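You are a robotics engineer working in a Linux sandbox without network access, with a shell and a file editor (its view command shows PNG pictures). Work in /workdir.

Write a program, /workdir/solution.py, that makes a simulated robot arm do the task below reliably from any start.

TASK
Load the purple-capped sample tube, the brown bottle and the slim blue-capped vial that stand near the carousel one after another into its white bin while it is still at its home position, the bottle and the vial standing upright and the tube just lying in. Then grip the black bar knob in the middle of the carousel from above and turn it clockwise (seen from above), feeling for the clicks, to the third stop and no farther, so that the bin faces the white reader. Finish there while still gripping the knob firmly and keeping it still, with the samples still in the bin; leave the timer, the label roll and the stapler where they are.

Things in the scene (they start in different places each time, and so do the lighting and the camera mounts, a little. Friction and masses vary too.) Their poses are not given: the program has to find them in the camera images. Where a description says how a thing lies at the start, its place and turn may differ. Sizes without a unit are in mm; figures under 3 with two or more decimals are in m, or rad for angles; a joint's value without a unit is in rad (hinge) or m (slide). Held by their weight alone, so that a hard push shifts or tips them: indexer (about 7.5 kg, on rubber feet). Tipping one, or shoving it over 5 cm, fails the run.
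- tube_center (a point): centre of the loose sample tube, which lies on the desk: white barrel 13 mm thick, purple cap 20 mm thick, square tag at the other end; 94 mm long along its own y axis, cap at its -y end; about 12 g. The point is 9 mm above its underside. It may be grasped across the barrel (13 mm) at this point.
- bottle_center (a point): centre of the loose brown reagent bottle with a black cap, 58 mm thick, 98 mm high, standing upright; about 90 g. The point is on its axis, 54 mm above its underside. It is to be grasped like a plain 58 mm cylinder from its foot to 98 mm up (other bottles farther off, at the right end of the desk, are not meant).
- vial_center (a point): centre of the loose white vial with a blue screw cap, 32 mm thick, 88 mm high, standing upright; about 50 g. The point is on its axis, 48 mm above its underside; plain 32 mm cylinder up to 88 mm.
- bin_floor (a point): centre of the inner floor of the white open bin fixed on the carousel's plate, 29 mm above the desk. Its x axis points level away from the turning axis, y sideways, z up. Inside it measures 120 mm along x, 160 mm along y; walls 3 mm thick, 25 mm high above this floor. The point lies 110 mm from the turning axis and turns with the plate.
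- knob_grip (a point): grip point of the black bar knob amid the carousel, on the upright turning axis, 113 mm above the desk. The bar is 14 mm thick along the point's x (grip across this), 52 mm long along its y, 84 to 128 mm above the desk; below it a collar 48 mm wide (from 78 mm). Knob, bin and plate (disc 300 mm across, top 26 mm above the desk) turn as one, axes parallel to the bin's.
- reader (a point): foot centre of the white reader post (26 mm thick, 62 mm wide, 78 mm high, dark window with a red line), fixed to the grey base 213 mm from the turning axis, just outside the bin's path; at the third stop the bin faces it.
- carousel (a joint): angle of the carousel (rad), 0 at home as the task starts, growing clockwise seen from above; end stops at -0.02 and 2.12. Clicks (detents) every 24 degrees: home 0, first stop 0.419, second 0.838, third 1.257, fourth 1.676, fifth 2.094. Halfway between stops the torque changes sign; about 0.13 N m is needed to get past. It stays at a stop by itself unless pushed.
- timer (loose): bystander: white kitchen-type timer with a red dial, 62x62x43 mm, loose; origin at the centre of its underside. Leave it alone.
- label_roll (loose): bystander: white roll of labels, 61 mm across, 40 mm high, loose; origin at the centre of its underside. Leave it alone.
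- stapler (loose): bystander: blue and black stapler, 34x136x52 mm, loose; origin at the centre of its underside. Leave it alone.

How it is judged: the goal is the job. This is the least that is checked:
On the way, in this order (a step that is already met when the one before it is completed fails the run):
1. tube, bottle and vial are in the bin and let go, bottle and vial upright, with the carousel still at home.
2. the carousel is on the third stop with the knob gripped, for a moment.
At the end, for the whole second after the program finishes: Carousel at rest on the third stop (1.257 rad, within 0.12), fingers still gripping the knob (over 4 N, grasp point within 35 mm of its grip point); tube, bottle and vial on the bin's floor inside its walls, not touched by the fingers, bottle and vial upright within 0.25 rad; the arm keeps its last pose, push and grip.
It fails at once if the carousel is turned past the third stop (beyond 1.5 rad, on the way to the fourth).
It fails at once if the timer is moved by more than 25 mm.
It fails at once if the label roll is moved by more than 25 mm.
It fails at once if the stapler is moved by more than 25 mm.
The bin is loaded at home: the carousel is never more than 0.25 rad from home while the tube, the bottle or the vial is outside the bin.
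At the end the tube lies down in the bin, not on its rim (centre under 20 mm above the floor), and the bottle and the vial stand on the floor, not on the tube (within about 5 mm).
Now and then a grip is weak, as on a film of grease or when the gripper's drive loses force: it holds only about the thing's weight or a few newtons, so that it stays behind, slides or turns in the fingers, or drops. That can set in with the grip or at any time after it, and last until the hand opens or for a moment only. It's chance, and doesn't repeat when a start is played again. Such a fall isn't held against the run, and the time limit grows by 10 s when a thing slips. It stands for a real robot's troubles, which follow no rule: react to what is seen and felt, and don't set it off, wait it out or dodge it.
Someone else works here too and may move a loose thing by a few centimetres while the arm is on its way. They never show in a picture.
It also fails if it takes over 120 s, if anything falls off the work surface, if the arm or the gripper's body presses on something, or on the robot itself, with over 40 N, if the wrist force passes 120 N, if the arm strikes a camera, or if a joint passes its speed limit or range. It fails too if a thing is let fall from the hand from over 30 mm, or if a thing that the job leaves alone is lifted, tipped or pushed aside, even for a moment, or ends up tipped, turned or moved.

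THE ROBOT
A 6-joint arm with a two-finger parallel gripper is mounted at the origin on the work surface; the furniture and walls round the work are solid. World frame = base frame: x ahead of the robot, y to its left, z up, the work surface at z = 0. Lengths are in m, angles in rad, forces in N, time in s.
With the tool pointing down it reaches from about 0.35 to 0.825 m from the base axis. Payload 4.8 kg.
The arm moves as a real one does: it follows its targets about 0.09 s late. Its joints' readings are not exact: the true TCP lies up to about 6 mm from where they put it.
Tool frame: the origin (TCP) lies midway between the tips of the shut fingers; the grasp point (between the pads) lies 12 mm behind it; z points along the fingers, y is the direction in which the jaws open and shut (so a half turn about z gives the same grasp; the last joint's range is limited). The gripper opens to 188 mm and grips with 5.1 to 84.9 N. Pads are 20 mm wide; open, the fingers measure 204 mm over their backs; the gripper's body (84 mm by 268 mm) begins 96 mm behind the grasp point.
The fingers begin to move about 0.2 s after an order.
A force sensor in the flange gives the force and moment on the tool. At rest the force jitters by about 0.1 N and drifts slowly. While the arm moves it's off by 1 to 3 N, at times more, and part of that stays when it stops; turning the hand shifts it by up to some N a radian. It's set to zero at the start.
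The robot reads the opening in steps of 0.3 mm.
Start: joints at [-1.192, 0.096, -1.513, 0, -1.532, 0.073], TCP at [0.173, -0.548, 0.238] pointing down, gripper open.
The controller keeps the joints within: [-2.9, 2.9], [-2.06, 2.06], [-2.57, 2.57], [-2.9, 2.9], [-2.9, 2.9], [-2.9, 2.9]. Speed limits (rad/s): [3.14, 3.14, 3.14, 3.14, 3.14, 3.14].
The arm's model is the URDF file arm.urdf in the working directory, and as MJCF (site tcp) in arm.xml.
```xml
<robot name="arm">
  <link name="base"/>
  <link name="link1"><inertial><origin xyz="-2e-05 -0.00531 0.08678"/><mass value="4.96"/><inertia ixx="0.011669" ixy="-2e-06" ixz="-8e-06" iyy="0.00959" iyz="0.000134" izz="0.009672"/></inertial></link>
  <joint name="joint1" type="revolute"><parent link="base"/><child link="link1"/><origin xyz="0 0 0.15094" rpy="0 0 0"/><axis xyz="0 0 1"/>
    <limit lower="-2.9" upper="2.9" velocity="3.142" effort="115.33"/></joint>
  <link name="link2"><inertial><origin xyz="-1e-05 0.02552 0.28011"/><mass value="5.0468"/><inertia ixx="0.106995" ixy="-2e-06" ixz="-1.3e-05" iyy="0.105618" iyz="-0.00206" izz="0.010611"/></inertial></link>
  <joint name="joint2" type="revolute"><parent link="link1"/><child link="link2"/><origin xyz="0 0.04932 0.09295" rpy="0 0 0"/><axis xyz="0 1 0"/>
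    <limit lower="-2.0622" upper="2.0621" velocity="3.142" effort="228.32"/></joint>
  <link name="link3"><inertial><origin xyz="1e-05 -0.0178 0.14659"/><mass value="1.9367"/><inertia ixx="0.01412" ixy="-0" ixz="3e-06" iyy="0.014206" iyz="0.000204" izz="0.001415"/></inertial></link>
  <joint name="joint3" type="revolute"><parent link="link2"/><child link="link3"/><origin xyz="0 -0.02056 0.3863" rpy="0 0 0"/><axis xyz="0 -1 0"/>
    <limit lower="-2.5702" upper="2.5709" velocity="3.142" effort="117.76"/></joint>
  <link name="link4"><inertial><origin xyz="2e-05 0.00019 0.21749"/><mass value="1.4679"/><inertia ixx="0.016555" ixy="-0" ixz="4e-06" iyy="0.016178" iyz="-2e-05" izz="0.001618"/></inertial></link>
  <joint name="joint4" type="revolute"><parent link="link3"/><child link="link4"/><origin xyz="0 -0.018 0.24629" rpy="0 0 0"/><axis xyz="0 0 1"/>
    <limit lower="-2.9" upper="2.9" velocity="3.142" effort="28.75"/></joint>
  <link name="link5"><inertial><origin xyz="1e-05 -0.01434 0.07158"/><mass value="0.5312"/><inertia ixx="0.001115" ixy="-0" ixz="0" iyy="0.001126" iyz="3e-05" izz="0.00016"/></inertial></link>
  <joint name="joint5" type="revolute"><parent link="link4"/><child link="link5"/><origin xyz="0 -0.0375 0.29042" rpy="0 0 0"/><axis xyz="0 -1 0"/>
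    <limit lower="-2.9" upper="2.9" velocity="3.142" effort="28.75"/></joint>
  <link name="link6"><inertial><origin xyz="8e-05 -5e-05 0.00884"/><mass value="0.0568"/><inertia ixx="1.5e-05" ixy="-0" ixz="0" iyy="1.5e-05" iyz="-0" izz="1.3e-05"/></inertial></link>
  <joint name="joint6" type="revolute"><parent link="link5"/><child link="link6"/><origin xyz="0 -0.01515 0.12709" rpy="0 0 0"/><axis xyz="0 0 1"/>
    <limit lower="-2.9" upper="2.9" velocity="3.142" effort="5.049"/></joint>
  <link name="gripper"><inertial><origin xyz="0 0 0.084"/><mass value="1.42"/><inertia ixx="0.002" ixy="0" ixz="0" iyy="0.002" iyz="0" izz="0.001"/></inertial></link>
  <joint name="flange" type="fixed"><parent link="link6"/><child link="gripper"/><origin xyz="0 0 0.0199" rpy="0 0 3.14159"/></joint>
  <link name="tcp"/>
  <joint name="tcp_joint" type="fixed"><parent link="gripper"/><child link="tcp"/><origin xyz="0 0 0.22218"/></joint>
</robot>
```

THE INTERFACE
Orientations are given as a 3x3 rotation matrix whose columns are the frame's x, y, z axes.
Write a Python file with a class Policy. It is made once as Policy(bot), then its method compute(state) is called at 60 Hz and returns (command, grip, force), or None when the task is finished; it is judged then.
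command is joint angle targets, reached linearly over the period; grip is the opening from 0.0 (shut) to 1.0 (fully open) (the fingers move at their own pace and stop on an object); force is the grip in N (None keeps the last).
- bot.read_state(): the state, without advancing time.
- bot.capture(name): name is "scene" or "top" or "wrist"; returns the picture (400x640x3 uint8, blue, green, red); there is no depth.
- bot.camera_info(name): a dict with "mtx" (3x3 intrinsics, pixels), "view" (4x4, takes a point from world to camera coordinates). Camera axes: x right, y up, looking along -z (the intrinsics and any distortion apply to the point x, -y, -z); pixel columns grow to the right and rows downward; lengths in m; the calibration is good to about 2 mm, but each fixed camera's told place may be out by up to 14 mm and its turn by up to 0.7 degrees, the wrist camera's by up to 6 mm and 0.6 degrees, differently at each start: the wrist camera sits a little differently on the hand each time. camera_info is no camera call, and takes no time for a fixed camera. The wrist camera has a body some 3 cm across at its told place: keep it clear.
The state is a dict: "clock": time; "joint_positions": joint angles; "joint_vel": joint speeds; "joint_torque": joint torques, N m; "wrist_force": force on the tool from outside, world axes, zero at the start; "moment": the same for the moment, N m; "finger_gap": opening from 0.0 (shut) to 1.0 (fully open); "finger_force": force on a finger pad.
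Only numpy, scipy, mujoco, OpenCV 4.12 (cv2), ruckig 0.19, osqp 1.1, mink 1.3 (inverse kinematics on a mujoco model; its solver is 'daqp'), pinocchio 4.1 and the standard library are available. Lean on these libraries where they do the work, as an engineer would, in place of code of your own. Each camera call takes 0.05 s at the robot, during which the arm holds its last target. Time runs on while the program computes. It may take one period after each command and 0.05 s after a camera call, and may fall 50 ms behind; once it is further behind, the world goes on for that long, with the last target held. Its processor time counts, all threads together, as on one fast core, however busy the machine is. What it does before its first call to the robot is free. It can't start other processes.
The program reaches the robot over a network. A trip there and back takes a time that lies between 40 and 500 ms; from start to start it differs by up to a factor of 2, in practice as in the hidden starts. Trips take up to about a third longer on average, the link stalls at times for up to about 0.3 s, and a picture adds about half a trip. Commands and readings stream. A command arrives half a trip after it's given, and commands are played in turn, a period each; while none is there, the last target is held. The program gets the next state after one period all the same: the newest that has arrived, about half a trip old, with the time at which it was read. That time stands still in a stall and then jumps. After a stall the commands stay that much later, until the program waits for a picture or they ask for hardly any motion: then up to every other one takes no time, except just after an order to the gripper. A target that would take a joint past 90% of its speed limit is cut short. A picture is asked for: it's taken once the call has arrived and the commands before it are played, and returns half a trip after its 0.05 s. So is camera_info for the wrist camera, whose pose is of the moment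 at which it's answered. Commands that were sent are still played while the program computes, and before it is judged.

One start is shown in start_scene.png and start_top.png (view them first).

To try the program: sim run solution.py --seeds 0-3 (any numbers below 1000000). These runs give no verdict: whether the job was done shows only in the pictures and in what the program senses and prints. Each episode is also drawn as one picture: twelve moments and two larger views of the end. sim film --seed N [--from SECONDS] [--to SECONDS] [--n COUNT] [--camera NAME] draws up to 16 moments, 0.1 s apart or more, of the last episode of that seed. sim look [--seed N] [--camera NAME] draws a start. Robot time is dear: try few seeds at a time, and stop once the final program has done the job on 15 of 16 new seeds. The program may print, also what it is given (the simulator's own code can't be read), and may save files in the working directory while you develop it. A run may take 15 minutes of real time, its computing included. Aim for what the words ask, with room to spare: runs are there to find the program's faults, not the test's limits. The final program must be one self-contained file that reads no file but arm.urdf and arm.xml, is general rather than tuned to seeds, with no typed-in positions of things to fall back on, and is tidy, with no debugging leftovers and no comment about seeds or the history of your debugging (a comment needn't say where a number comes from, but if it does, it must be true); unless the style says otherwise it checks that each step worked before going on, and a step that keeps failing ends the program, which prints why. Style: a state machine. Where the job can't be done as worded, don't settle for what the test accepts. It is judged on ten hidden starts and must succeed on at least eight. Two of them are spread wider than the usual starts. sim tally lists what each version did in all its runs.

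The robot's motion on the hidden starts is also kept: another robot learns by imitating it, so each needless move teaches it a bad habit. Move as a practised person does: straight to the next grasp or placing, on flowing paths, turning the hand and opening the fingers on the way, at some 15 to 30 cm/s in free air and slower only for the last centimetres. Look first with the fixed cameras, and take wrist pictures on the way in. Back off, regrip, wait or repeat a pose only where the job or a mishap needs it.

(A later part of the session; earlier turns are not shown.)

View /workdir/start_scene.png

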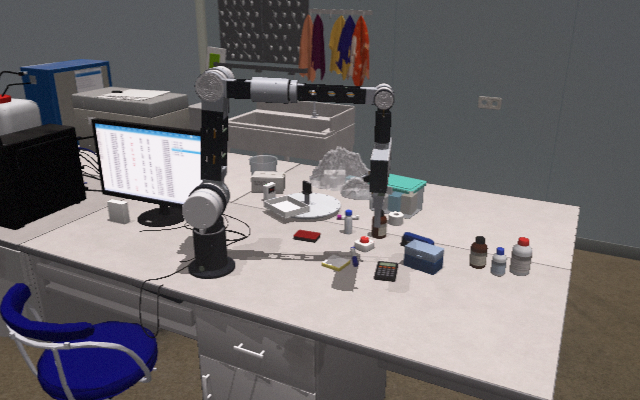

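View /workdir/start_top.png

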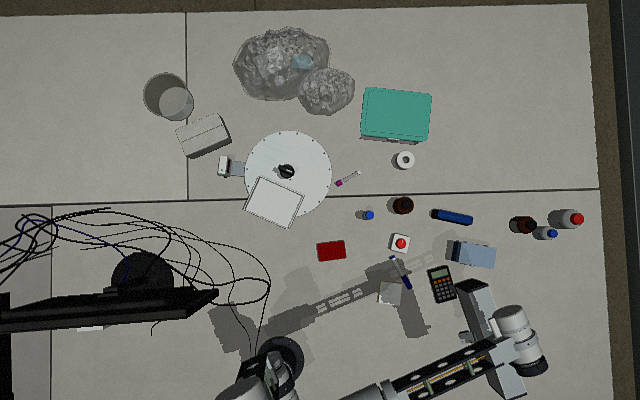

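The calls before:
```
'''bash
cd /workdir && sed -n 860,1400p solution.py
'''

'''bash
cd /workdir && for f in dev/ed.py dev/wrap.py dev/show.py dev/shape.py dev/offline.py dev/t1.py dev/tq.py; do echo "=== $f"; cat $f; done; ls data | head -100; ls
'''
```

```text
    def path(self, start, goal, gentle_end=False):
        """Poses for each tick, and the tick from which the fingers are clear of what they left."""
        change = (goal - start) * [1, 1, 0, 1, 1, 1]
        distance = np.linalg.norm(change[:2])
        length = max(distance, 0.17 * abs(change[3]), 0.3 * np.abs(change[4:]).max())
        shares = np.empty(0)
        if length > 2 * self.FUNNEL:
            shares = np.linspace(self.FUNNEL, length - self.FUNNEL, int(length / (14 * MM)) + 2) / length

        def track(share, bulge):
            poses = start + share[:, None] * change
            poses[:, :2] += (4 * share * (1 - share))[:, None] * bulge * change[1::-1] * [-1, 1]
            return poses

        # Curve round something tall rather than climb over it.
        level = max(start[2], goal[2])
        tracks = []
        for bulge in (0, 0.1, -0.1, 0.2, -0.2):
            heights = np.array([self.safe_height(pose) for pose in track(shares, bulge)])
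            climb = heights.max(initial=level) - level
            tracks.append((climb + 0.3 * abs(bulge) * distance, bulge, heights))
            if climb < 15 * MM or distance < 0.15:
                break
        _, bulge, heights = min(tracks, key=lambda option: option[0])
        needed = heights.max(initial=-np.inf)
        cruise = level if needed < level - self.ARC / 4 else needed + self.ARC

        rise = start[2] + (cruise - start[2]) * stroke(cruise - start[2], 0.8 * self.speed)
        acceleration = np.clip(15 * length, 0.15, 0.9)      # the arm tracks brisk short moves poorly
        cross = stroke(length, self.speed, acceleration, acceleration)
        passing = np.searchsorted(cross, shares)
        risen = np.searchsorted(rise, heights)
        cross_start = max((risen - passing).max(initial=0), 0)
        cross_end = cross_start + len(cross)

        # Descend as slowly as will still finish with the crossing, and never below a safe height.
        drop = cruise - goal[2]
        descents = []
        for speed in np.geomspace(0.03, 0.7 * self.speed, 7):
            descent = drop * stroke(drop, speed, braking=0.25 if gentle_end else 0.7)
            sunk = np.searchsorted(descent, cruise - heights)
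            earliest = (cross_start + passing - sunk)[heights > goal[2]].max(initial=0)
            begin = max(earliest, len(rise) - 6, cross_end - len(descent))
            descents.append((begin + len(descent), begin, descent))
        end, descent_start, descent = min(descents, key=lambda option: option[0])

        ticks = np.arange(max(end, len(rise)))
        poses = track(np.interp(ticks - cross_start, np.arange(len(cross)), cross, left=0), bulge)
        poses[:, 2] = (np.interp(ticks, np.arange(len(rise)), rise)
                       - np.interp(ticks - descent_start, np.arange(len(descent)), descent, left=0))
        return poses, risen[0] if len(risen) else len(rise) - 1


# --------------------------------------------------------------------------------------- arm

class Arm:
    """Commands and readings. The generator methods yield one command per tick."""

    def __init__(self, bot):
        self.bot = bot
        model_file = Path("arm.xml") if Path("arm.xml").exists() else Path(__file__).with_name("arm.xml")
        model = mujoco.MjModel.from_xml_path(str(model_file))
        self.target, self.scratch = mink.Configuration(model), mink.Configuration(model)
        self.task = mink.FrameTask("tcp", "site", position_cost=1.0, orientation_cost=0.3)
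        self.limits = [mink.ConfigurationLimit(model)]
        self.lifts = deque(maxlen=4)
        self.sense(bot.read_state())
        self.target.update(self.state["joint_positions"])
        frame = self.frame()
        angles = Rotation.from_matrix(frame[:3, :3] * [1, -1, -1]).as_euler("ZYX")
        self.pose = np.append(frame[:3, 3], angles)
        self.step = np.zeros(6)
        self.opening, self.force = FULL_OPENING, None
        self.mount = self.intrinsics = None

    def sense(self, state):
        self.state = state
        self.lifts.append(state["wrist_force"][2])

    @property
    def gap(self):
        return self.state["finger_gap"] * FULL_OPENING

    @property
    def lift(self):
        """Upward force on the hand, smoothed."""
        return np.mean(self.lifts)

    def frame(self):
        """The tool frame according to the latest joint readings."""
        self.scratch.update(self.state["joint_positions"])
        return self.scratch.get_transform_frame_to_world("tcp", "site").as_matrix()

    def solve(self, configuration, pose):
        self.task.set_target(mink.SE3.from_matrix(hand_frame(pose)))
        for _ in range(2):
            velocity = mink.solve_ik(configuration, [self.task], 1.0, "daqp", 1e-6, limits=self.limits)
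            configuration.integrate_inplace(velocity, 1.0)

    def can_reach(self, pose):
        """Whether the arm gets there from here, clear of its joint limits and the wrist singularity."""
        self.scratch.update(self.target.q)
        for share in np.linspace(0.15, 1, 7):
            self.solve(self.scratch, self.pose + share * (pose - self.pose))
            q = self.scratch.q
            if not (0.35 < -q[2] < 2.45 and 0.35 < -q[4] < 2.4 and np.abs(q).max() < 2.8):
                return False
        return np.linalg.norm(self.task.compute_error(self.scratch)) < 2 * MM

    def command(self, pose):
        self.step, self.pose = pose - self.pose, pose
        self.solve(self.target, pose)
        return self.target.q, self.opening / FULL_OPENING, self.force

    def follow(self, poses, until=lambda: False):
        """Play the poses; True if `until` cut them short."""
        for pose in poses:
            if until():
                return True
            yield self.command(pose)
        return False

    def hold(self, seconds, until=lambda: False):
        return (yield from self.follow([self.pose] * round(seconds / DT), until))

    def brake(self):
        yield from self.follow(self.pose + np.cumsum(np.linspace(1, 0, 15))[:, None] * self.step)

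    def shift(self, change, speed):
        """Move by a small `change` of pose."""
        size = max(np.linalg.norm(change[:3]), 0.17 * np.abs(change[3:]).max())
        yield from self.follow(self.pose + stroke(size, speed)[:, None] * change)

    def ease_off(self):
        """Stop pressing down: raise the target to just above where the hand has been stopped."""
        yield from self.shift(np.array([0, 0, max(self.frame()[2, 3] + 1.5 * MM - self.pose[2], 0), 0, 0, 0]), 0.1)

    def pinches(self, width):
        return -3 * MM < self.gap - width < 7 * MM

    def grips(self, width):
        """Whether the fingers press firmly on something of about this width."""
        return self.pinches(width) and self.state["finger_force"] > 0.6 * self.force

    def open(self, opening):
        """Open the fingers; True once they are seen to have let go."""
        self.opening = opening
        return (yield from self.hold(2.0, lambda: self.gap > opening - 10 * MM))

    def capture(self, name):
        image = self.bot.capture(name)
        self.sense(self.bot.read_state())
        return image

    def camera(self, name):
        """Intrinsics and frame of a camera as the robot tells them."""
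        info = self.bot.camera_info(name)
        return np.array(info["mtx"]), np.linalg.inv(info["view"]) * [1, -1, -1, 1]

    def top_picture(self):
        return Picture(self.capture("top"), *self.camera("top"))

    def calibrate(self):
        """Find how the wrist camera sits on the hand; False if the fingers are not made out."""
        self.intrinsics, camera = self.camera("wrist")
        image = self.capture("wrist")
        score, self.mount = calibrate_wrist_camera(image, self.intrinsics,
                                                   np.linalg.inv(self.frame()) @ camera, self.gap)
        return score > LIKELY

    def wrist_picture(self):
        """Generator: lets the arm catch up with its target, then returns the picture."""
        yield from self.hold(0.13)
        image = self.capture("wrist")
        frame = self.frame()
        picture = Picture(image, self.intrinsics, frame @ self.mount)
        picture.hide([part.vertices for part in hand_parts(self.gap)], frame)
        return picture


# ----------------------------------------------------------------------------- state machine

class State(Enum):
    SURVEY = auto()
    CHOOSE = auto()
    APPROACH = auto()
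    SIGHT = auto()
    SEARCH = auto()
    GRASP = auto()
    CARRY = auto()
    CHECK_BIN = auto()
    SET_DOWN = auto()
    APPROACH_KNOB = auto()
    SIGHT_KNOB = auto()
    GRIP_KNOB = auto()
    TURN = auto()
    VERIFY = auto()
    DONE = auto()
    FAILED = auto()


class Policy:
    """Each state is the method of the same name: it does its step, checks it and names the next."""

    def __init__(self, bot):
        self.scene = Scene()
        self.arm = Arm(bot)
        self.tries = Counter()
        self.sample = None          # the one being loaded
        self.held = None            # its frame in the hand
        self.goal = None            # hand pose of the coming grasp or placing
        self.astray = False         # the sample has been dropped or has not been where expected
        self.commands = self.run()

    def compute(self, state):
        self.arm.sense(state)
        return next(self.commands, None)

    def run(self):
        state = State.SURVEY
        while state not in (State.DONE, State.FAILED):
            outcome = getattr(self, state.name.lower())()
            state = (yield from outcome) if isgenerator(outcome) else outcome

    def say(self, message):
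        print(f"[{self.arm.state['clock']:5.1f} s] {message}")

    def fail(self, reason):
        self.say(f"giving up: {reason}")
        return State.FAILED

    def retry(self, trouble, state):
        self.tries[trouble] += 1
        if self.tries[trouble] >= MAX_TRIES:
            return self.fail(f"{trouble}, {MAX_TRIES} times")
        self.say(f"{trouble}; trying again")
        return state

    def router(self, gap, slack=0.0):
        """Router for the empty hand."""
        return Router(self.scene.obstacles(slack=slack), self.scene.desk, hand_points(gap))

    def laden_router(self, slack=0.0):
        """Router for the hand with its sample, which may have slid or swung lower."""
        sample = self.sample
        points = np.vstack([hand_points(sample.width), transform(self.held, sample.hull),
                            self.held[:3, 3] + UP * 30 * MM])
        return Router(self.scene.obstacles(without=[sample], slack=slack), self.scene.desk, points,
                      margin=20 * MM, speed=CARRY_SPEED)

    def travel(self, router, goal, opening):
        """Take the empty hand to `goal`, setting the fingers once they are clear."""
        poses, clear = router.path(self.arm.pose, goal)
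        yield from self.arm.follow(poses[:clear])
        self.arm.opening = opening
        yield from self.arm.follow(poses[clear:])

    def descend_and_close(self, width, opening, force):
        """Go down to the goal and grip. Returns what went wrong, with the fingers open again, or None."""
        arm = self.arm
        arm.opening, free = opening, arm.lift

        def pressing():
            return arm.lift - free > 4

        def blocked():
            return arm.lift - free > 10 and arm.frame()[2, 3] > self.goal[2] + 10 * MM

        def shut():
            return arm.gap < width + 7 * MM

        poses, _ = self.router(opening).path(arm.pose, self.goal, gentle_end=True)
        if (yield from arm.follow(poses, blocked)):
            yield from arm.ease_off()
            return "the fingers met something on the way down"
        for _ in range(2):
            arm.opening, arm.force = 0.0, force
            yield from arm.hold(2.0, lambda: shut() or pressing())
            stopped = blocked()
            if pressing():
                yield from arm.ease_off()
                yield from arm.hold(1.0, lambda: shut() or stopped)
            if not stopped and (yield from arm.hold(0.6, lambda: arm.grips(width))):
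                return None
            weak = arm.pinches(width) and not stopped
            yield from arm.open(opening)
            if not weak:
                return "the fingers missed"
            self.say("the grip is weak; gripping again")
        return "the grip stays weak"

    def has_lost_sample(self):
        return self.arm.gap < self.sample.width - 5 * MM

    def note_drop(self):
        """Expect the sample under the place where it left the fingers."""
        sample, centre = self.sample, transform(self.arm.frame(), self.held[:3, 3])
        sample.frame[:2, 3] = centre[:2]
        sample.frame[2, 3] = self.scene.resting_height(sample)
        self.astray = True
        yield from self.arm.brake()
        return self.retry(f"the {sample.name} slipped out of the fingers", State.APPROACH)

    def review_bin(self, picture):
        """See whether what was put in the bin is there. One that is hidden is given the benefit."""
        for sample in self.scene.samples:
            if sample.loaded and self.scene.locate(picture, sample, within=0.15):
                sample.loaded = sample.confirmed = self.scene.sits_in_bin(sample)

    # Loading

    def survey(self):
        missing = self.scene.survey(self.arm.top_picture())
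        if missing:
            return self.retry(f"the top camera does not show the {' or the '.join(missing)}", State.SURVEY)
        if not self.arm.calibrate():
            return self.retry("the wrist camera does not show the fingers", State.SURVEY)
        return State.CHOOSE

    def choose(self):
        """Take the samples in the order asked for, unless a later one is in the way."""
        waiting = [sample for sample in self.scene.samples if not sample.loaded]
        if not waiting:
            return State.APPROACH_KNOB

        def unhindered(sample):
            clearance = plan_grasp(self.scene, self.arm, sample).clearance
            return (clearance >= GOOD_CLEARANCE
                    or clearance > plan_grasp(self.scene, self.arm, sample, ignore=waiting).clearance - 2 * MM)

        self.sample = next(filter(unhindered, waiting), waiting[0])
        self.astray = False
        return State.APPROACH

    def approach(self):
        """Bring the hand over the sample, turned and opened for it."""
        sample, opening = self.sample, max(self.sample.opening, VIEW_OPENING)
        grasp = plan_grasp(self.scene, self.arm, sample).pose
        yaw = self.arm.pose[3] if grasp is None or self.astray else grasp[3]
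        router = self.router(opening, slack=30 * MM)
        view = router.above(np.array([*sample.centre, yaw, 0, 0]))
        if self.astray:
            view[2] = max(view[2], self.scene.desk + KNOB_TOP + 30 * MM)
        if not self.arm.can_reach(view):
            return self.fail(f"the {sample.name} is out of reach")
        yield from self.travel(router, view, opening)
        return State.SIGHT

    def sight(self):
        """Take a close look at the sample and its neighbours, and settle the grasp."""
        scene, sample = self.scene, self.sample
        picture = yield from self.arm.wrist_picture()
        if not scene.registered:
            scene.sight_carousel(picture, scene.bin_heading)
        found = scene.find(picture, sample, within=0.3 if self.astray else 0.15)
        if found is None:
            return self.retry(f"the {sample.name} is not where it was expected", State.SEARCH)
        if not sample.stands and not scene.levelled:
            # The tube is long enough for its size in the picture to give its height.
            scene.shift(np.clip(found[2, 3] - sample.centre[2], -6 * MM, 6 * MM) * UP)
            scene.levelled = True
        scene.put(picture, sample, found)
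        for other in scene.samples:
            if other is not sample and np.linalg.norm((other.centre - sample.centre)[:2]) < 0.13:
                scene.locate(picture, other, within=0.08, thorough=False)

        if scene.sits_in_bin(sample):
            sample.loaded = sample.confirmed = True
            return State.CHOOSE
        self.astray = False
        if np.linalg.norm((sample.centre - self.arm.pose[:3])[:2]) > 70 * MM:
            return self.retry(f"the {sample.name} has moved away", State.APPROACH)
        self.goal, clearance = plan_grasp(scene, self.arm, sample)
        if clearance < MIN_CLEARANCE:
            return self.retry(f"there is no room to grasp the {sample.name}", State.CHOOSE)
        return State.GRASP

    def search(self):
        """Rise for a wider view; failing that, ask the top camera."""
        scene, arm, sample = self.scene, self.arm, self.sample
        view = np.array([*arm.pose[:2], max(arm.pose[2], 0.28), *arm.pose[3:]])
        if arm.pose[2] > 0.27:
            # Nothing from here before: swing round the base so that the arm hides another part.
            view[:3] = transform(level_frame(np.zeros(3), -0.5), view[:3])
            view[3] -= 0.5
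        if arm.can_reach(view):
            yield from self.travel(self.router(arm.opening, slack=30 * MM), view, arm.opening)
        picture = yield from arm.wrist_picture()
        if scene.locate(picture, sample) or scene.locate(arm.top_picture(), sample):
            return State.APPROACH
        return self.retry(f"the {sample.name} is nowhere to be seen", State.SEARCH)

    def grasp(self):
        sample = self.sample
        trouble = yield from self.descend_and_close(sample.width, sample.opening, sample.force)
        if trouble:
            return self.retry(f"{sample.name}: {trouble}", State.APPROACH)
        self.held = np.linalg.inv(self.arm.frame()) @ sample.frame
        self.held[1, 3] = 0.0
        return State.CARRY

    def carry(self):
        """Lift the sample and bring it over its place in the bin."""
        self.goal, clearance = plan_placing(self.scene, self.arm, self.sample, self.held)
        if clearance < MIN_CLEARANCE:
            return self.fail(f"there is no room in the bin for the {self.sample.name}")
        router = self.laden_router(slack=20 * MM)
        poses, _ = router.path(self.arm.pose, router.above(self.goal))
        if (yield from self.arm.follow(poses, self.has_lost_sample)):
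            return (yield from self.note_drop())
        return State.CHECK_BIN

    def check_bin(self):
        """See how the sample now sits in the fingers, where the bin is and what is in it."""
        scene, arm, sample = self.scene, self.arm, self.sample
        picture = yield from arm.wrist_picture()
        if self.has_lost_sample():
            return (yield from self.note_drop())
        frame = arm.frame()
        self.held = np.linalg.inv(frame) @ find_in_hand(picture, sample, frame @ self.held)
        picture.hide([sample.hull], frame @ self.held)
        if not scene.sight_carousel(picture, scene.bin_heading) and not scene.registered:
            return self.retry("the wrist camera does not show the carousel", State.CHECK_BIN)
        self.review_bin(picture)
        self.goal, clearance = plan_placing(scene, arm, sample, self.held)
        if clearance < MIN_CLEARANCE:
            return self.fail(f"there is no room in the bin for the {sample.name}")
        return State.SET_DOWN

    def set_down(self):
        """Lower the sample until the floor is felt, and let go."""
        arm, sample = self.arm, self.sample
        free = arm.lift
        poses, _ = self.laden_router().path(arm.pose, self.goal, gentle_end=True)
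        landed = yield from arm.follow(poses, lambda: arm.lift - free > 6 or self.has_lost_sample())
        if sample.stands and not landed:
            creep = arm.pose - np.arange(0, 10 * MM, 6 * MM * DT)[:, None] * [0, 0, 1, 0, 0, 0]
            landed = yield from arm.follow(creep, lambda: arm.lift - free > 2 or self.has_lost_sample())
        if self.has_lost_sample():
            return (yield from self.note_drop())
        sample.frame = hand_frame(self.goal) @ self.held
        sample.frame[2, 3] = self.scene.resting_height(sample)
        arm.opening = sample.width + 2 * RELEASE_PLAY
        if landed:
            yield from arm.ease_off()
        if not (yield from arm.open(arm.opening)):
            return self.fail("the fingers do not open")
        sample.loaded, sample.confirmed = True, False
        self.say(f"the {sample.name} is set down in the bin")
        return State.CHOOSE

    # Turning

    def approach_knob(self):
        router = self.router(max(KNOB_OPENING, self.arm.opening))
        yield from self.travel(router, router.above(plan_knob_grip(self.scene, self.arm.pose[3])), KNOB_OPENING)
        return State.SIGHT_KNOB

    def sight_knob(self):
        """Locate the knob and make sure, while still at home, that all is in the bin."""
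        scene = self.scene
        picture = yield from self.arm.wrist_picture()
        if not scene.sight_carousel(picture):
            return self.retry("the wrist camera does not show the carousel", State.SIGHT_KNOB)
        if scene.angle < STOP / 2:
            self.review_bin(picture)
            for sample in scene.samples:
                if not sample.confirmed:
                    sample.loaded = False
                    return self.retry(f"the {sample.name} is not seen to sit in the bin", State.CHOOSE)
        self.goal = plan_knob_grip(scene, self.arm.pose[3])
        return State.GRIP_KNOB

    def grip_knob(self):
        trouble = yield from self.descend_and_close(KNOB_THICKNESS, KNOB_OPENING, KNOB_FORCE)
        return self.retry(f"knob: {trouble}", State.APPROACH_KNOB) if trouble else State.TURN

    def turn(self):
        arm = self.arm
        remaining = GOAL_STOP * STOP - self.scene.angle
        poses = arm.pose - stroke(remaining, TURN_SPEED, 1.5, 1.0)[:, None] * [0, 0, 0, remaining, 0, 0]
        yield from arm.follow(poses)
        yield from arm.hold(0.6)
        return State.VERIFY

    def verify(self):
        picture = yield from self.arm.wrist_picture()
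        self.scene.sight_carousel(picture)
        self.review_bin(picture)
        self.say(f"angle {self.scene.angle:.3f} {[(s.loaded, s.confirmed) for s in self.scene.samples]}")
        return State.DONE
```

```text
=== dev/ed.py
class Ed:
    def __init__(s,f='solution.py'): s.f=f;s.s=open(f).read()
    def R(s,a,b):
        assert s.s.count(a)==1,(s.s.count(a),a)
        s.s=s.s.replace(a,b)
    def between(s,a,b,new):
        assert s.s.count(a)==1,(s.s.count(a),a)
        i=s.s.index(a);j=s.s.index(b,i+1);s.s=s.s[:i]+new+s.s[j:]
    def save(s): open(s.f,'w').write(s.s)
=== dev/wrap.py
"""Development wrapper: runs solution.Policy and records pictures, fits and the command stream."""
import sys, time, pickle, hashlib, numpy as np
sys.path.insert(0,'/workdir')
import solution as S
np.set_printoptions(precision=1,suppress=True,linewidth=200)
class Policy(S.Policy):
    def __init__(s,bot):
        s.log=[];s.pics=[];s.st=None;s.ev=[]
        super().__init__(bot)
        cap=s.arm.capture
        def capture(name):
            im=cap(name);s.pics.append(dict(cam=name,im=im,st=s.arm.state,phase=s.st,sample=s.sample and s.sample.name,held=s.held));return im
        s.arm.capture=capture;s.top=s.arm.camera('top')
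        for st in S.State:
            n=st.name.lower()
            if hasattr(s,n):
                def w(f=getattr(s,n),n=n):
                    if s.pics and 'after' not in s.pics[-1]:
                        sc=s.scene;s.pics[-1]['after']=dict(car=None if sc.carousel is None else sc.carousel.copy(),desk=sc.desk,held=s.held,goal=s.goal,fr={a.name:None if a.frame is None else a.frame.copy() for a in sc.samples})
                    s.st=n;s.ev.append((len(s.log),s.arm.state['clock'],n,s.sample and s.sample.name));return f()
                setattr(s,n,w)
    def tamper(s,c): return c
    def compute(s,st):
        t=time.process_time()
        try: c=super().compute(st)
        except Exception:
            import traceback;traceback.print_exc(file=sys.stdout);c=None
        if c is None:
            tag='%d'%(time.time()*1000)
            pickle.dump(dict(log=s.log,pics=s.pics,ev=s.ev,mount=s.arm.mount,K=s.arm.intrinsics,top=s.top),open(f'/workdir/data/run_{tag}.pkl','wb'));print('saved',tag)
            return None
        c=s.tamper(c)
        s.log.append((st,c,s.arm.pose.copy(),s.st,time.process_time()-t));return c
=== dev/show.py
import sys,pickle,glob; sys.path.insert(0,'.')
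from solution import *
np.set_printoptions(precision=1,suppress=True,linewidth=200); cv2.setNumThreads(1)
m=mujoco.MjModel.from_xml_path('arm.xml'); d=mujoco.MjData(m)
def fk(q):
    d.qpos[:]=q;mujoco.mj_kinematics(m,d);return make_frame(d.site_xpos[0],d.site_xmat[0].reshape(3,3))
def load(tag): return pickle.load(open(glob.glob(f'data/run_*{tag}.pkl')[0],'rb'))
def picture(D,q,mount=None):
    if q['cam']=='top': return Picture(q['im'],*D['top'])
    H=fk(q['st']['joint_positions']);pic=Picture(q['im'],D['K'],H@(D['mount'] if mount is None else mount));pic.hide([a.vertices for a in hand_parts(q['st']['finger_gap']*.188)],H);return pic
def draw(z,pic,parts,fr,k=1,col=(0,0,255)):
    for a in pic.outline(parts,fr).pixels:
        x,y=((a+.5)*k-.5).round().astype(int);z[y,x]=col
def trace(D,a,b,step=6):
    for i,(st,c,p,ph,t) in enumerate(D['log']):
        if a<=st['clock']<=b and i%step==0: print('%.2f'%st['clock'],ph,p[:3]*1e3,(fk(st['joint_positions'])[:3,3])*1e3,'F',st['wrist_force'],'M',st['moment']*100,'g %.1f %.1f %.1f'%(c[1]*188,st['finger_gap']*188,st['finger_force']))
if __name__=='__main__':
    D=load(sys.argv[1])
    if len(sys.argv)>3: trace(D,*map(float,sys.argv[2:4]),*map(int,sys.argv[4:]));sys.exit()
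    print(' '.join('%.1f:%s'%(e[1],e[2]) for e in D['ev']));o=[];SM=make_samples()
    for q in D['pics'][2:]:
        pic=picture(D,q);z=cv2.convertScaleAbs(q['im'],alpha=170/pic.brightness);A=q.get('after')
        if A:
            draw(z,pic,BIN_PARTS+KNOB_PARTS,A['car']);s=''
            for sm in SM:
                f=A['fr'][sm.name]
                if q['phase']=='check_bin' and q['sample']==sm.name: f=fk(q['st']['joint_positions'])@A['held']
                draw(z,pic,sm.model(f),f,1,(0,255,0));s+=' %s %s %.2f'%(sm.name[0],f[:3,3]*1e3,pic.score(sm.model(f),f))
            print('%.1f'%q['st']['clock'],q['phase'],'desk %.1f'%(A['desk']*1e3),A['car'][:2,3]*1e3,'%.1f'%np.degrees(heading_of(A['car'][:3,0])),s)
        cv2.putText(z,'%.1f %s %s'%(q['st']['clock'],q['phase'],q['sample']),(5,335),0,.6,(0,255,255));o.append(z[:345])
    o=o[:15];o+=[0*o[0]]*(-len(o)%3)
    cv2.imwrite('data/z.png',np.vstack([np.hstack(o[r:r+3]) for r in range(0,len(o),3)]))
=== dev/shape.py
from show import *
np.set_printoptions(precision=2)
TRUE={'5965':-2.7,'6720':-.2,'7385':-.8,'5374':-3.5}
def shear(v,k): v=v.copy();v[:,0]+=k*(.0375-v[:,2]);return v
MODELS={
'tube':([10,28,47,6.5,6,-44,-34,.0],lambda p:[Part(cylinder(p[0],p[1],p[2],8),PURPLE),Part(shear(box((-p[4],p[4]),(-p[4],p[4]),(p[5],p[6])),p[7]),BRIGHT),Part(shear(cylinder(p[3],p[6],p[1],16),p[7]),WHITE)],[2,2,.001,1,1,3,1,.00001]),
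'vial':([13.8,30,44],lambda p:[Part(cylinder(*p),BLUE)],[2,4,4]),
'bottle':([16.5,33,49,29,8,20,16],lambda p:[Part(cylinder(*p[:3]),BLACK),Part(np.vstack([cylinder(*p[3:6]),cylinder(p[6],p[5],p[1])]),BROWN)],[2,5,5,2,8,8,1]),
'knob':([7,25.5,127.5,24,78,84,1.5],lambda p:[Part(np.vstack([box((-p[0],p[0]),(-p[1],p[1]),(84,p[2]-p[6])),box((-p[0]+p[6],p[0]-p[6]),(-p[1]+p[6],p[1]-p[6]),[p[2]])]),DARK),Part(cylinder(*p[3:6]),DARK)],[1,1,1,1,3,3,1])}
for name in sys.argv[1:]:
    p0,mk,sg=MODELS[name];p0=np.array(p0,float);obs=[]
    for tag,dk in TRUE.items():
        D=load(tag);sm=[s for s in make_samples() if s.name==name]
        for q in D['pics'][2:]:
            A=q.get('after')
            if not A or q['st']['clock']>36: continue
            if tag=='5965' and q['phase']!='sight': continue
            pic=picture(D,q);dz=dk*MM-A['desk']
            if name=='knob': f=A['car'].copy()
            elif q['phase']=='check_bin' and q['sample']==name:
                if name=='tube': continue
                f=fk(q['st']['joint_positions'])@A['held']
            else: f=A['fr'][name].copy()
            f[2,3]+=dz
            if name=='tube' and f[2,3]>.02 and q['phase']=='check_bin': continue
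            if pic.outline(mk(p0),f).seen<.7: continue
            ft=pic.fit(mk(p0),f,[.01,.01,.002,0,0,.1*(name=='tube')],7)
            if ft.score>.3: obs.append([pic,f[2,3],ft.frame,tag+q['phase']+q['sample']])
    p=p0.copy();n=len(p)
    def fr(o,x): return make_frame(o[2][:3,3]+x[:3]*MM,cv2.Rodrigues(np.array([0,0,x[3]*.01*(name=='tube')]))[0]@o[2][:3,:3])
    for R in(4,3,2,2):
        T=[]
        for o in obs:
            ol=o[0].outline(mk(p),o[2]);off,tr=o[0].edges(ol,R);T.append((ol.pixels+ol.normals*off[:,None],tr,ol.part))
        def res(x):
            parts=mk(x[:n]);r=[(x[:n]-p0)/sg]
            for k,(o,(t,tr,pa)) in enumerate(zip(obs,T)):
                f=fr(o,x[n+4*k:n+4*k+4]);r.append([(f[2,3]-o[1])/.0008,x[n+4*k+3]*.01])
                for j,part in enumerate(parts):
                    px=o[0].project(transform(f,part.vertices));h=px[cv2.convexHull(px.astype(np.float32),returnPoints=False)[:,0]];e=np.roll(h,-1,0)-h;nn=e[:,::-1]*[1,-1]/(np.hypot(*e.T)[:,None]+1e-9)
                    dd=(t[pa==j]@nn.T-(h*nn).sum(1)).max(1)/.5;r.append(np.sign(dd)*np.sqrt(np.log1p(dd**2))*tr[pa==j])
            return np.concatenate(r)
        x=least_squares(res,np.r_[p,np.zeros(4*len(obs))],max_nfev=8,x_scale='jac').x;p=x[:n]
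        for k,o in enumerate(obs): o[2]=fr(o,x[n+4*k:n+4*k+4])
    print(name,p)
    for o in obs:
        f=o[0].fit(mk(p),o[2],[.01,.01,.005,0,0,.1*(name=='tube')],3);print('  ',o[3],'%.2f'%f.score,'dz %.1f'%((f.frame[2,3]-o[1])*1e3))
=== dev/offline.py
"""Dry run of the planning on the still top pictures."""
import sys,time,pickle,glob; sys.path.insert(0,'.')
from solution import *
np.set_printoptions(precision=2,suppress=True,linewidth=200); cv2.setNumThreads(1)
p=pickle.load(open(sorted(glob.glob('data/probe*'))[1],'rb'))
class Bot:
    def read_state(s): return p['st']
def go(arm,poses):
    q=np.array([arm.command(x)[0] for x in poses]);v=np.linalg.norm(np.diff(poses[:,:3],axis=0),axis=1)*60
    return '%.1fs z%.0f v%.2f q%.1f'%(len(poses)/60,poses[:,2].max()*1e3,v.max(),np.abs(np.diff(q,axis=0)).max()*60)
for i in range(int(sys.argv[1]),int(sys.argv[2])):
    P=Policy(Bot());sc,arm=P.scene,P.arm;t=time.time()
    miss=sc.survey(Picture(cv2.imread(f'data/top_{i}.png'),p['top_info']['mtx'],np.linalg.inv(p['top_info']['view'])*[1,-1,-1,1]))
    print(i,miss,'survey %.2f'%(time.time()-t))
    while P.choose()==State.APPROACH:
        s=P.sample;t=time.time();g=plan_grasp(sc,arm,s);op=s.opening;r=P.router(op,.03);pa=r.path(arm.pose,r.above(np.array([*s.centre,g.pose[3],0,0])))[0];t1=time.time()-t
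        a=go(arm,pa);b=go(arm,P.router(op).path(arm.pose,g.pose,True)[0])
        P.held=np.linalg.inv(hand_frame(g.pose))@s.frame;t=time.time();pl=plan_placing(sc,arm,s,P.held);r=P.laden_router(.02);pa=r.path(arm.pose,r.above(pl.pose))[0];t2=time.time()-t
        c=go(arm,pa);d=go(arm,P.laden_router().path(arm.pose,pl.pose,True)[0]);s.frame=hand_frame(pl.pose)@P.held;s.loaded=True
        print('   %-6s'%s.name,g.pose[3:],'cl %3.0f'%(g.clearance*1e3),'|',a,'|',b,'|',c,'|',d,'| yaw %.2f cl %.0f'%(pl.pose[3],pl.clearance*1e3),transform(np.linalg.inv(sc.bin_floor),s.centre).round(3)*1e3,'%.2f %.2f'%(t1,t2))
=== dev/t1.py
import sys,time,pickle,glob; sys.path.insert(0,".")
from solution import *
np.set_printoptions(precision=1,suppress=True,linewidth=200); cv2.setNumThreads(1)
p=pickle.load(open(sorted(glob.glob('data/probe*'))[1],'rb'))
F=np.diag([1.,-1,-1,1])
cam=np.linalg.inv(p['top_info']['view'])@F
def draw(z,pic,parts,fr,k,col=(0,0,255)):
    for a in pic.outline(parts,fr).pixels: cv2.circle(z,tuple(((a+.5)*k-.5).round().astype(int)),1,col,-1)
if __name__=='__main__':
  o=[]
  for i in range(48):
    im=cv2.imread(f'data/top_{i}.png');t=time.time();pic=Picture(im,p['top_info']['mtx'],cam);z=cv2.resize(im,None,fx=2,fy=2,interpolation=cv2.INTER_CUBIC)
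    r=find_dot_ring(pic,0,1e-4);s=''
    if r is not None:
        sc=sorted([pic.score(BIN_PARTS,r@level_frame(np.zeros(3),k*STOP),2)+pic.score(KNOB_PARTS,r@level_frame(np.zeros(3),k*STOP)) for k in range(15)])
        r=face_bin(pic,r);draw(z,pic,BIN_PARTS,r,2);s='%s %.0f %.2f/%.2f'%(r[:2,3]*1e3,np.degrees(heading_of(r[:3,0])),sc[-1],sc[-2])
    for sm in make_samples():
        fs=[]
        mask=pic.colour_mask(sm.colour)
        for px in patches(mask,sm.patch_radius*pic.scale(.05)):
            if not REACH[0]<np.hypot(*pic.lift(px,.05)[:2])<REACH[1]: continue
            f=(fit_upright if sm.stands else fit_lying)(pic,sm,px,0,0);fs.append(Fit(f.score*(1-1.5*pic.spill(mask,sm.hull(),f.frame)),f.frame))
        fs.sort(key=lambda f:-f.score);s+=' %s(%d) %s'%(sm.name,len(fs),' '.join('%.2f'%f.score for f in fs[:2]))
        if fs: draw(z,pic,sm.parts,fs[0].frame,2,(0,255,0))
    print(i,len(pic.dots()),s,find_storage_box(pic) is not None,'%.2fs'%(time.time()-t));o.append(z[220:560,400:960])
  for k in range(2): cv2.imwrite(f'data/z{k}.png',np.vstack([np.hstack(o[k*24+r*4:k*24+r*4+4]) for r in range(6)]))
=== dev/tq.py
from show import *
D=load(sys.argv[1]);L=[l for l in D['log'] if l[3] in('turn','verify')];y0=None
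for l in L[::3]:
    st=l[0];y=heading_of(fk(st['joint_positions'])[:3,0]);y0=y if y0 is None else y0
    print('%.2f a %.3f w %.2f Mz %.3f T %.2f gap %.1f ff %.1f'%(st['clock'],y0-y,st['joint_vel'][5],st['moment'][2],st['joint_torque'][5],st['finger_gap']*188,st['finger_force']))
ex0.pkl
m.png
probe_1799220213184.pkl
probe_1799220214243.pkl
run_1799221967773.pkl
run_1799222055965.pkl
run_1799222295374.pkl
run_1799222296720.pkl
run_1799222297385.pkl
run_1799222502229.pkl
run_1799222535572.pkl
run_1799222566272.pkl
shape_bottle.txt
shape_knob.txt
shape_tube.txt
shape_vial.txt
top_0.png
top_1.png
top_10.png
top_11.png
top_12.png
top_13.png
top_14.png
top_15.png
top_16.png
top_17.png
top_18.png
top_19.png
top_2.png
top_20.png
top_21.png
top_22.png
top_23.png
top_24.png
top_25.png
top_26.png
top_27.png
top_28.png
top_29.png
top_3.png
top_30.png
top_31.png
top_32.png
top_33.png
top_34.png
top_35.png
top_36.png
top_37.png
top_38.png
top_39.png
top_4.png
top_40.png
top_41.png
top_42.png
top_43.png
top_44.png
top_45.png
top_46.png
top_47.png
top_5.png
top_6.png
top_7.png
top_8.png
top_9.png
wrist_0.png
wrist_1.png
wrist_10.png
wrist_11.png
wrist_12.png
wrist_13.png
wrist_14.png
wrist_15.png
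wrist_16.png
wrist_17.png
wrist_18.png
wrist_19.png
wrist_2.png
wrist_3.png
wrist_4.png
wrist_5.png
wrist_6.png
wrist_7.png
wrist_8.png
wrist_9.png
z.png
z0.png
z1.png
z2.png
za.png
zb.png
arm.urdf
arm.xml
data
dev
pics
solution.py
start_scene.png
start_top.png
```

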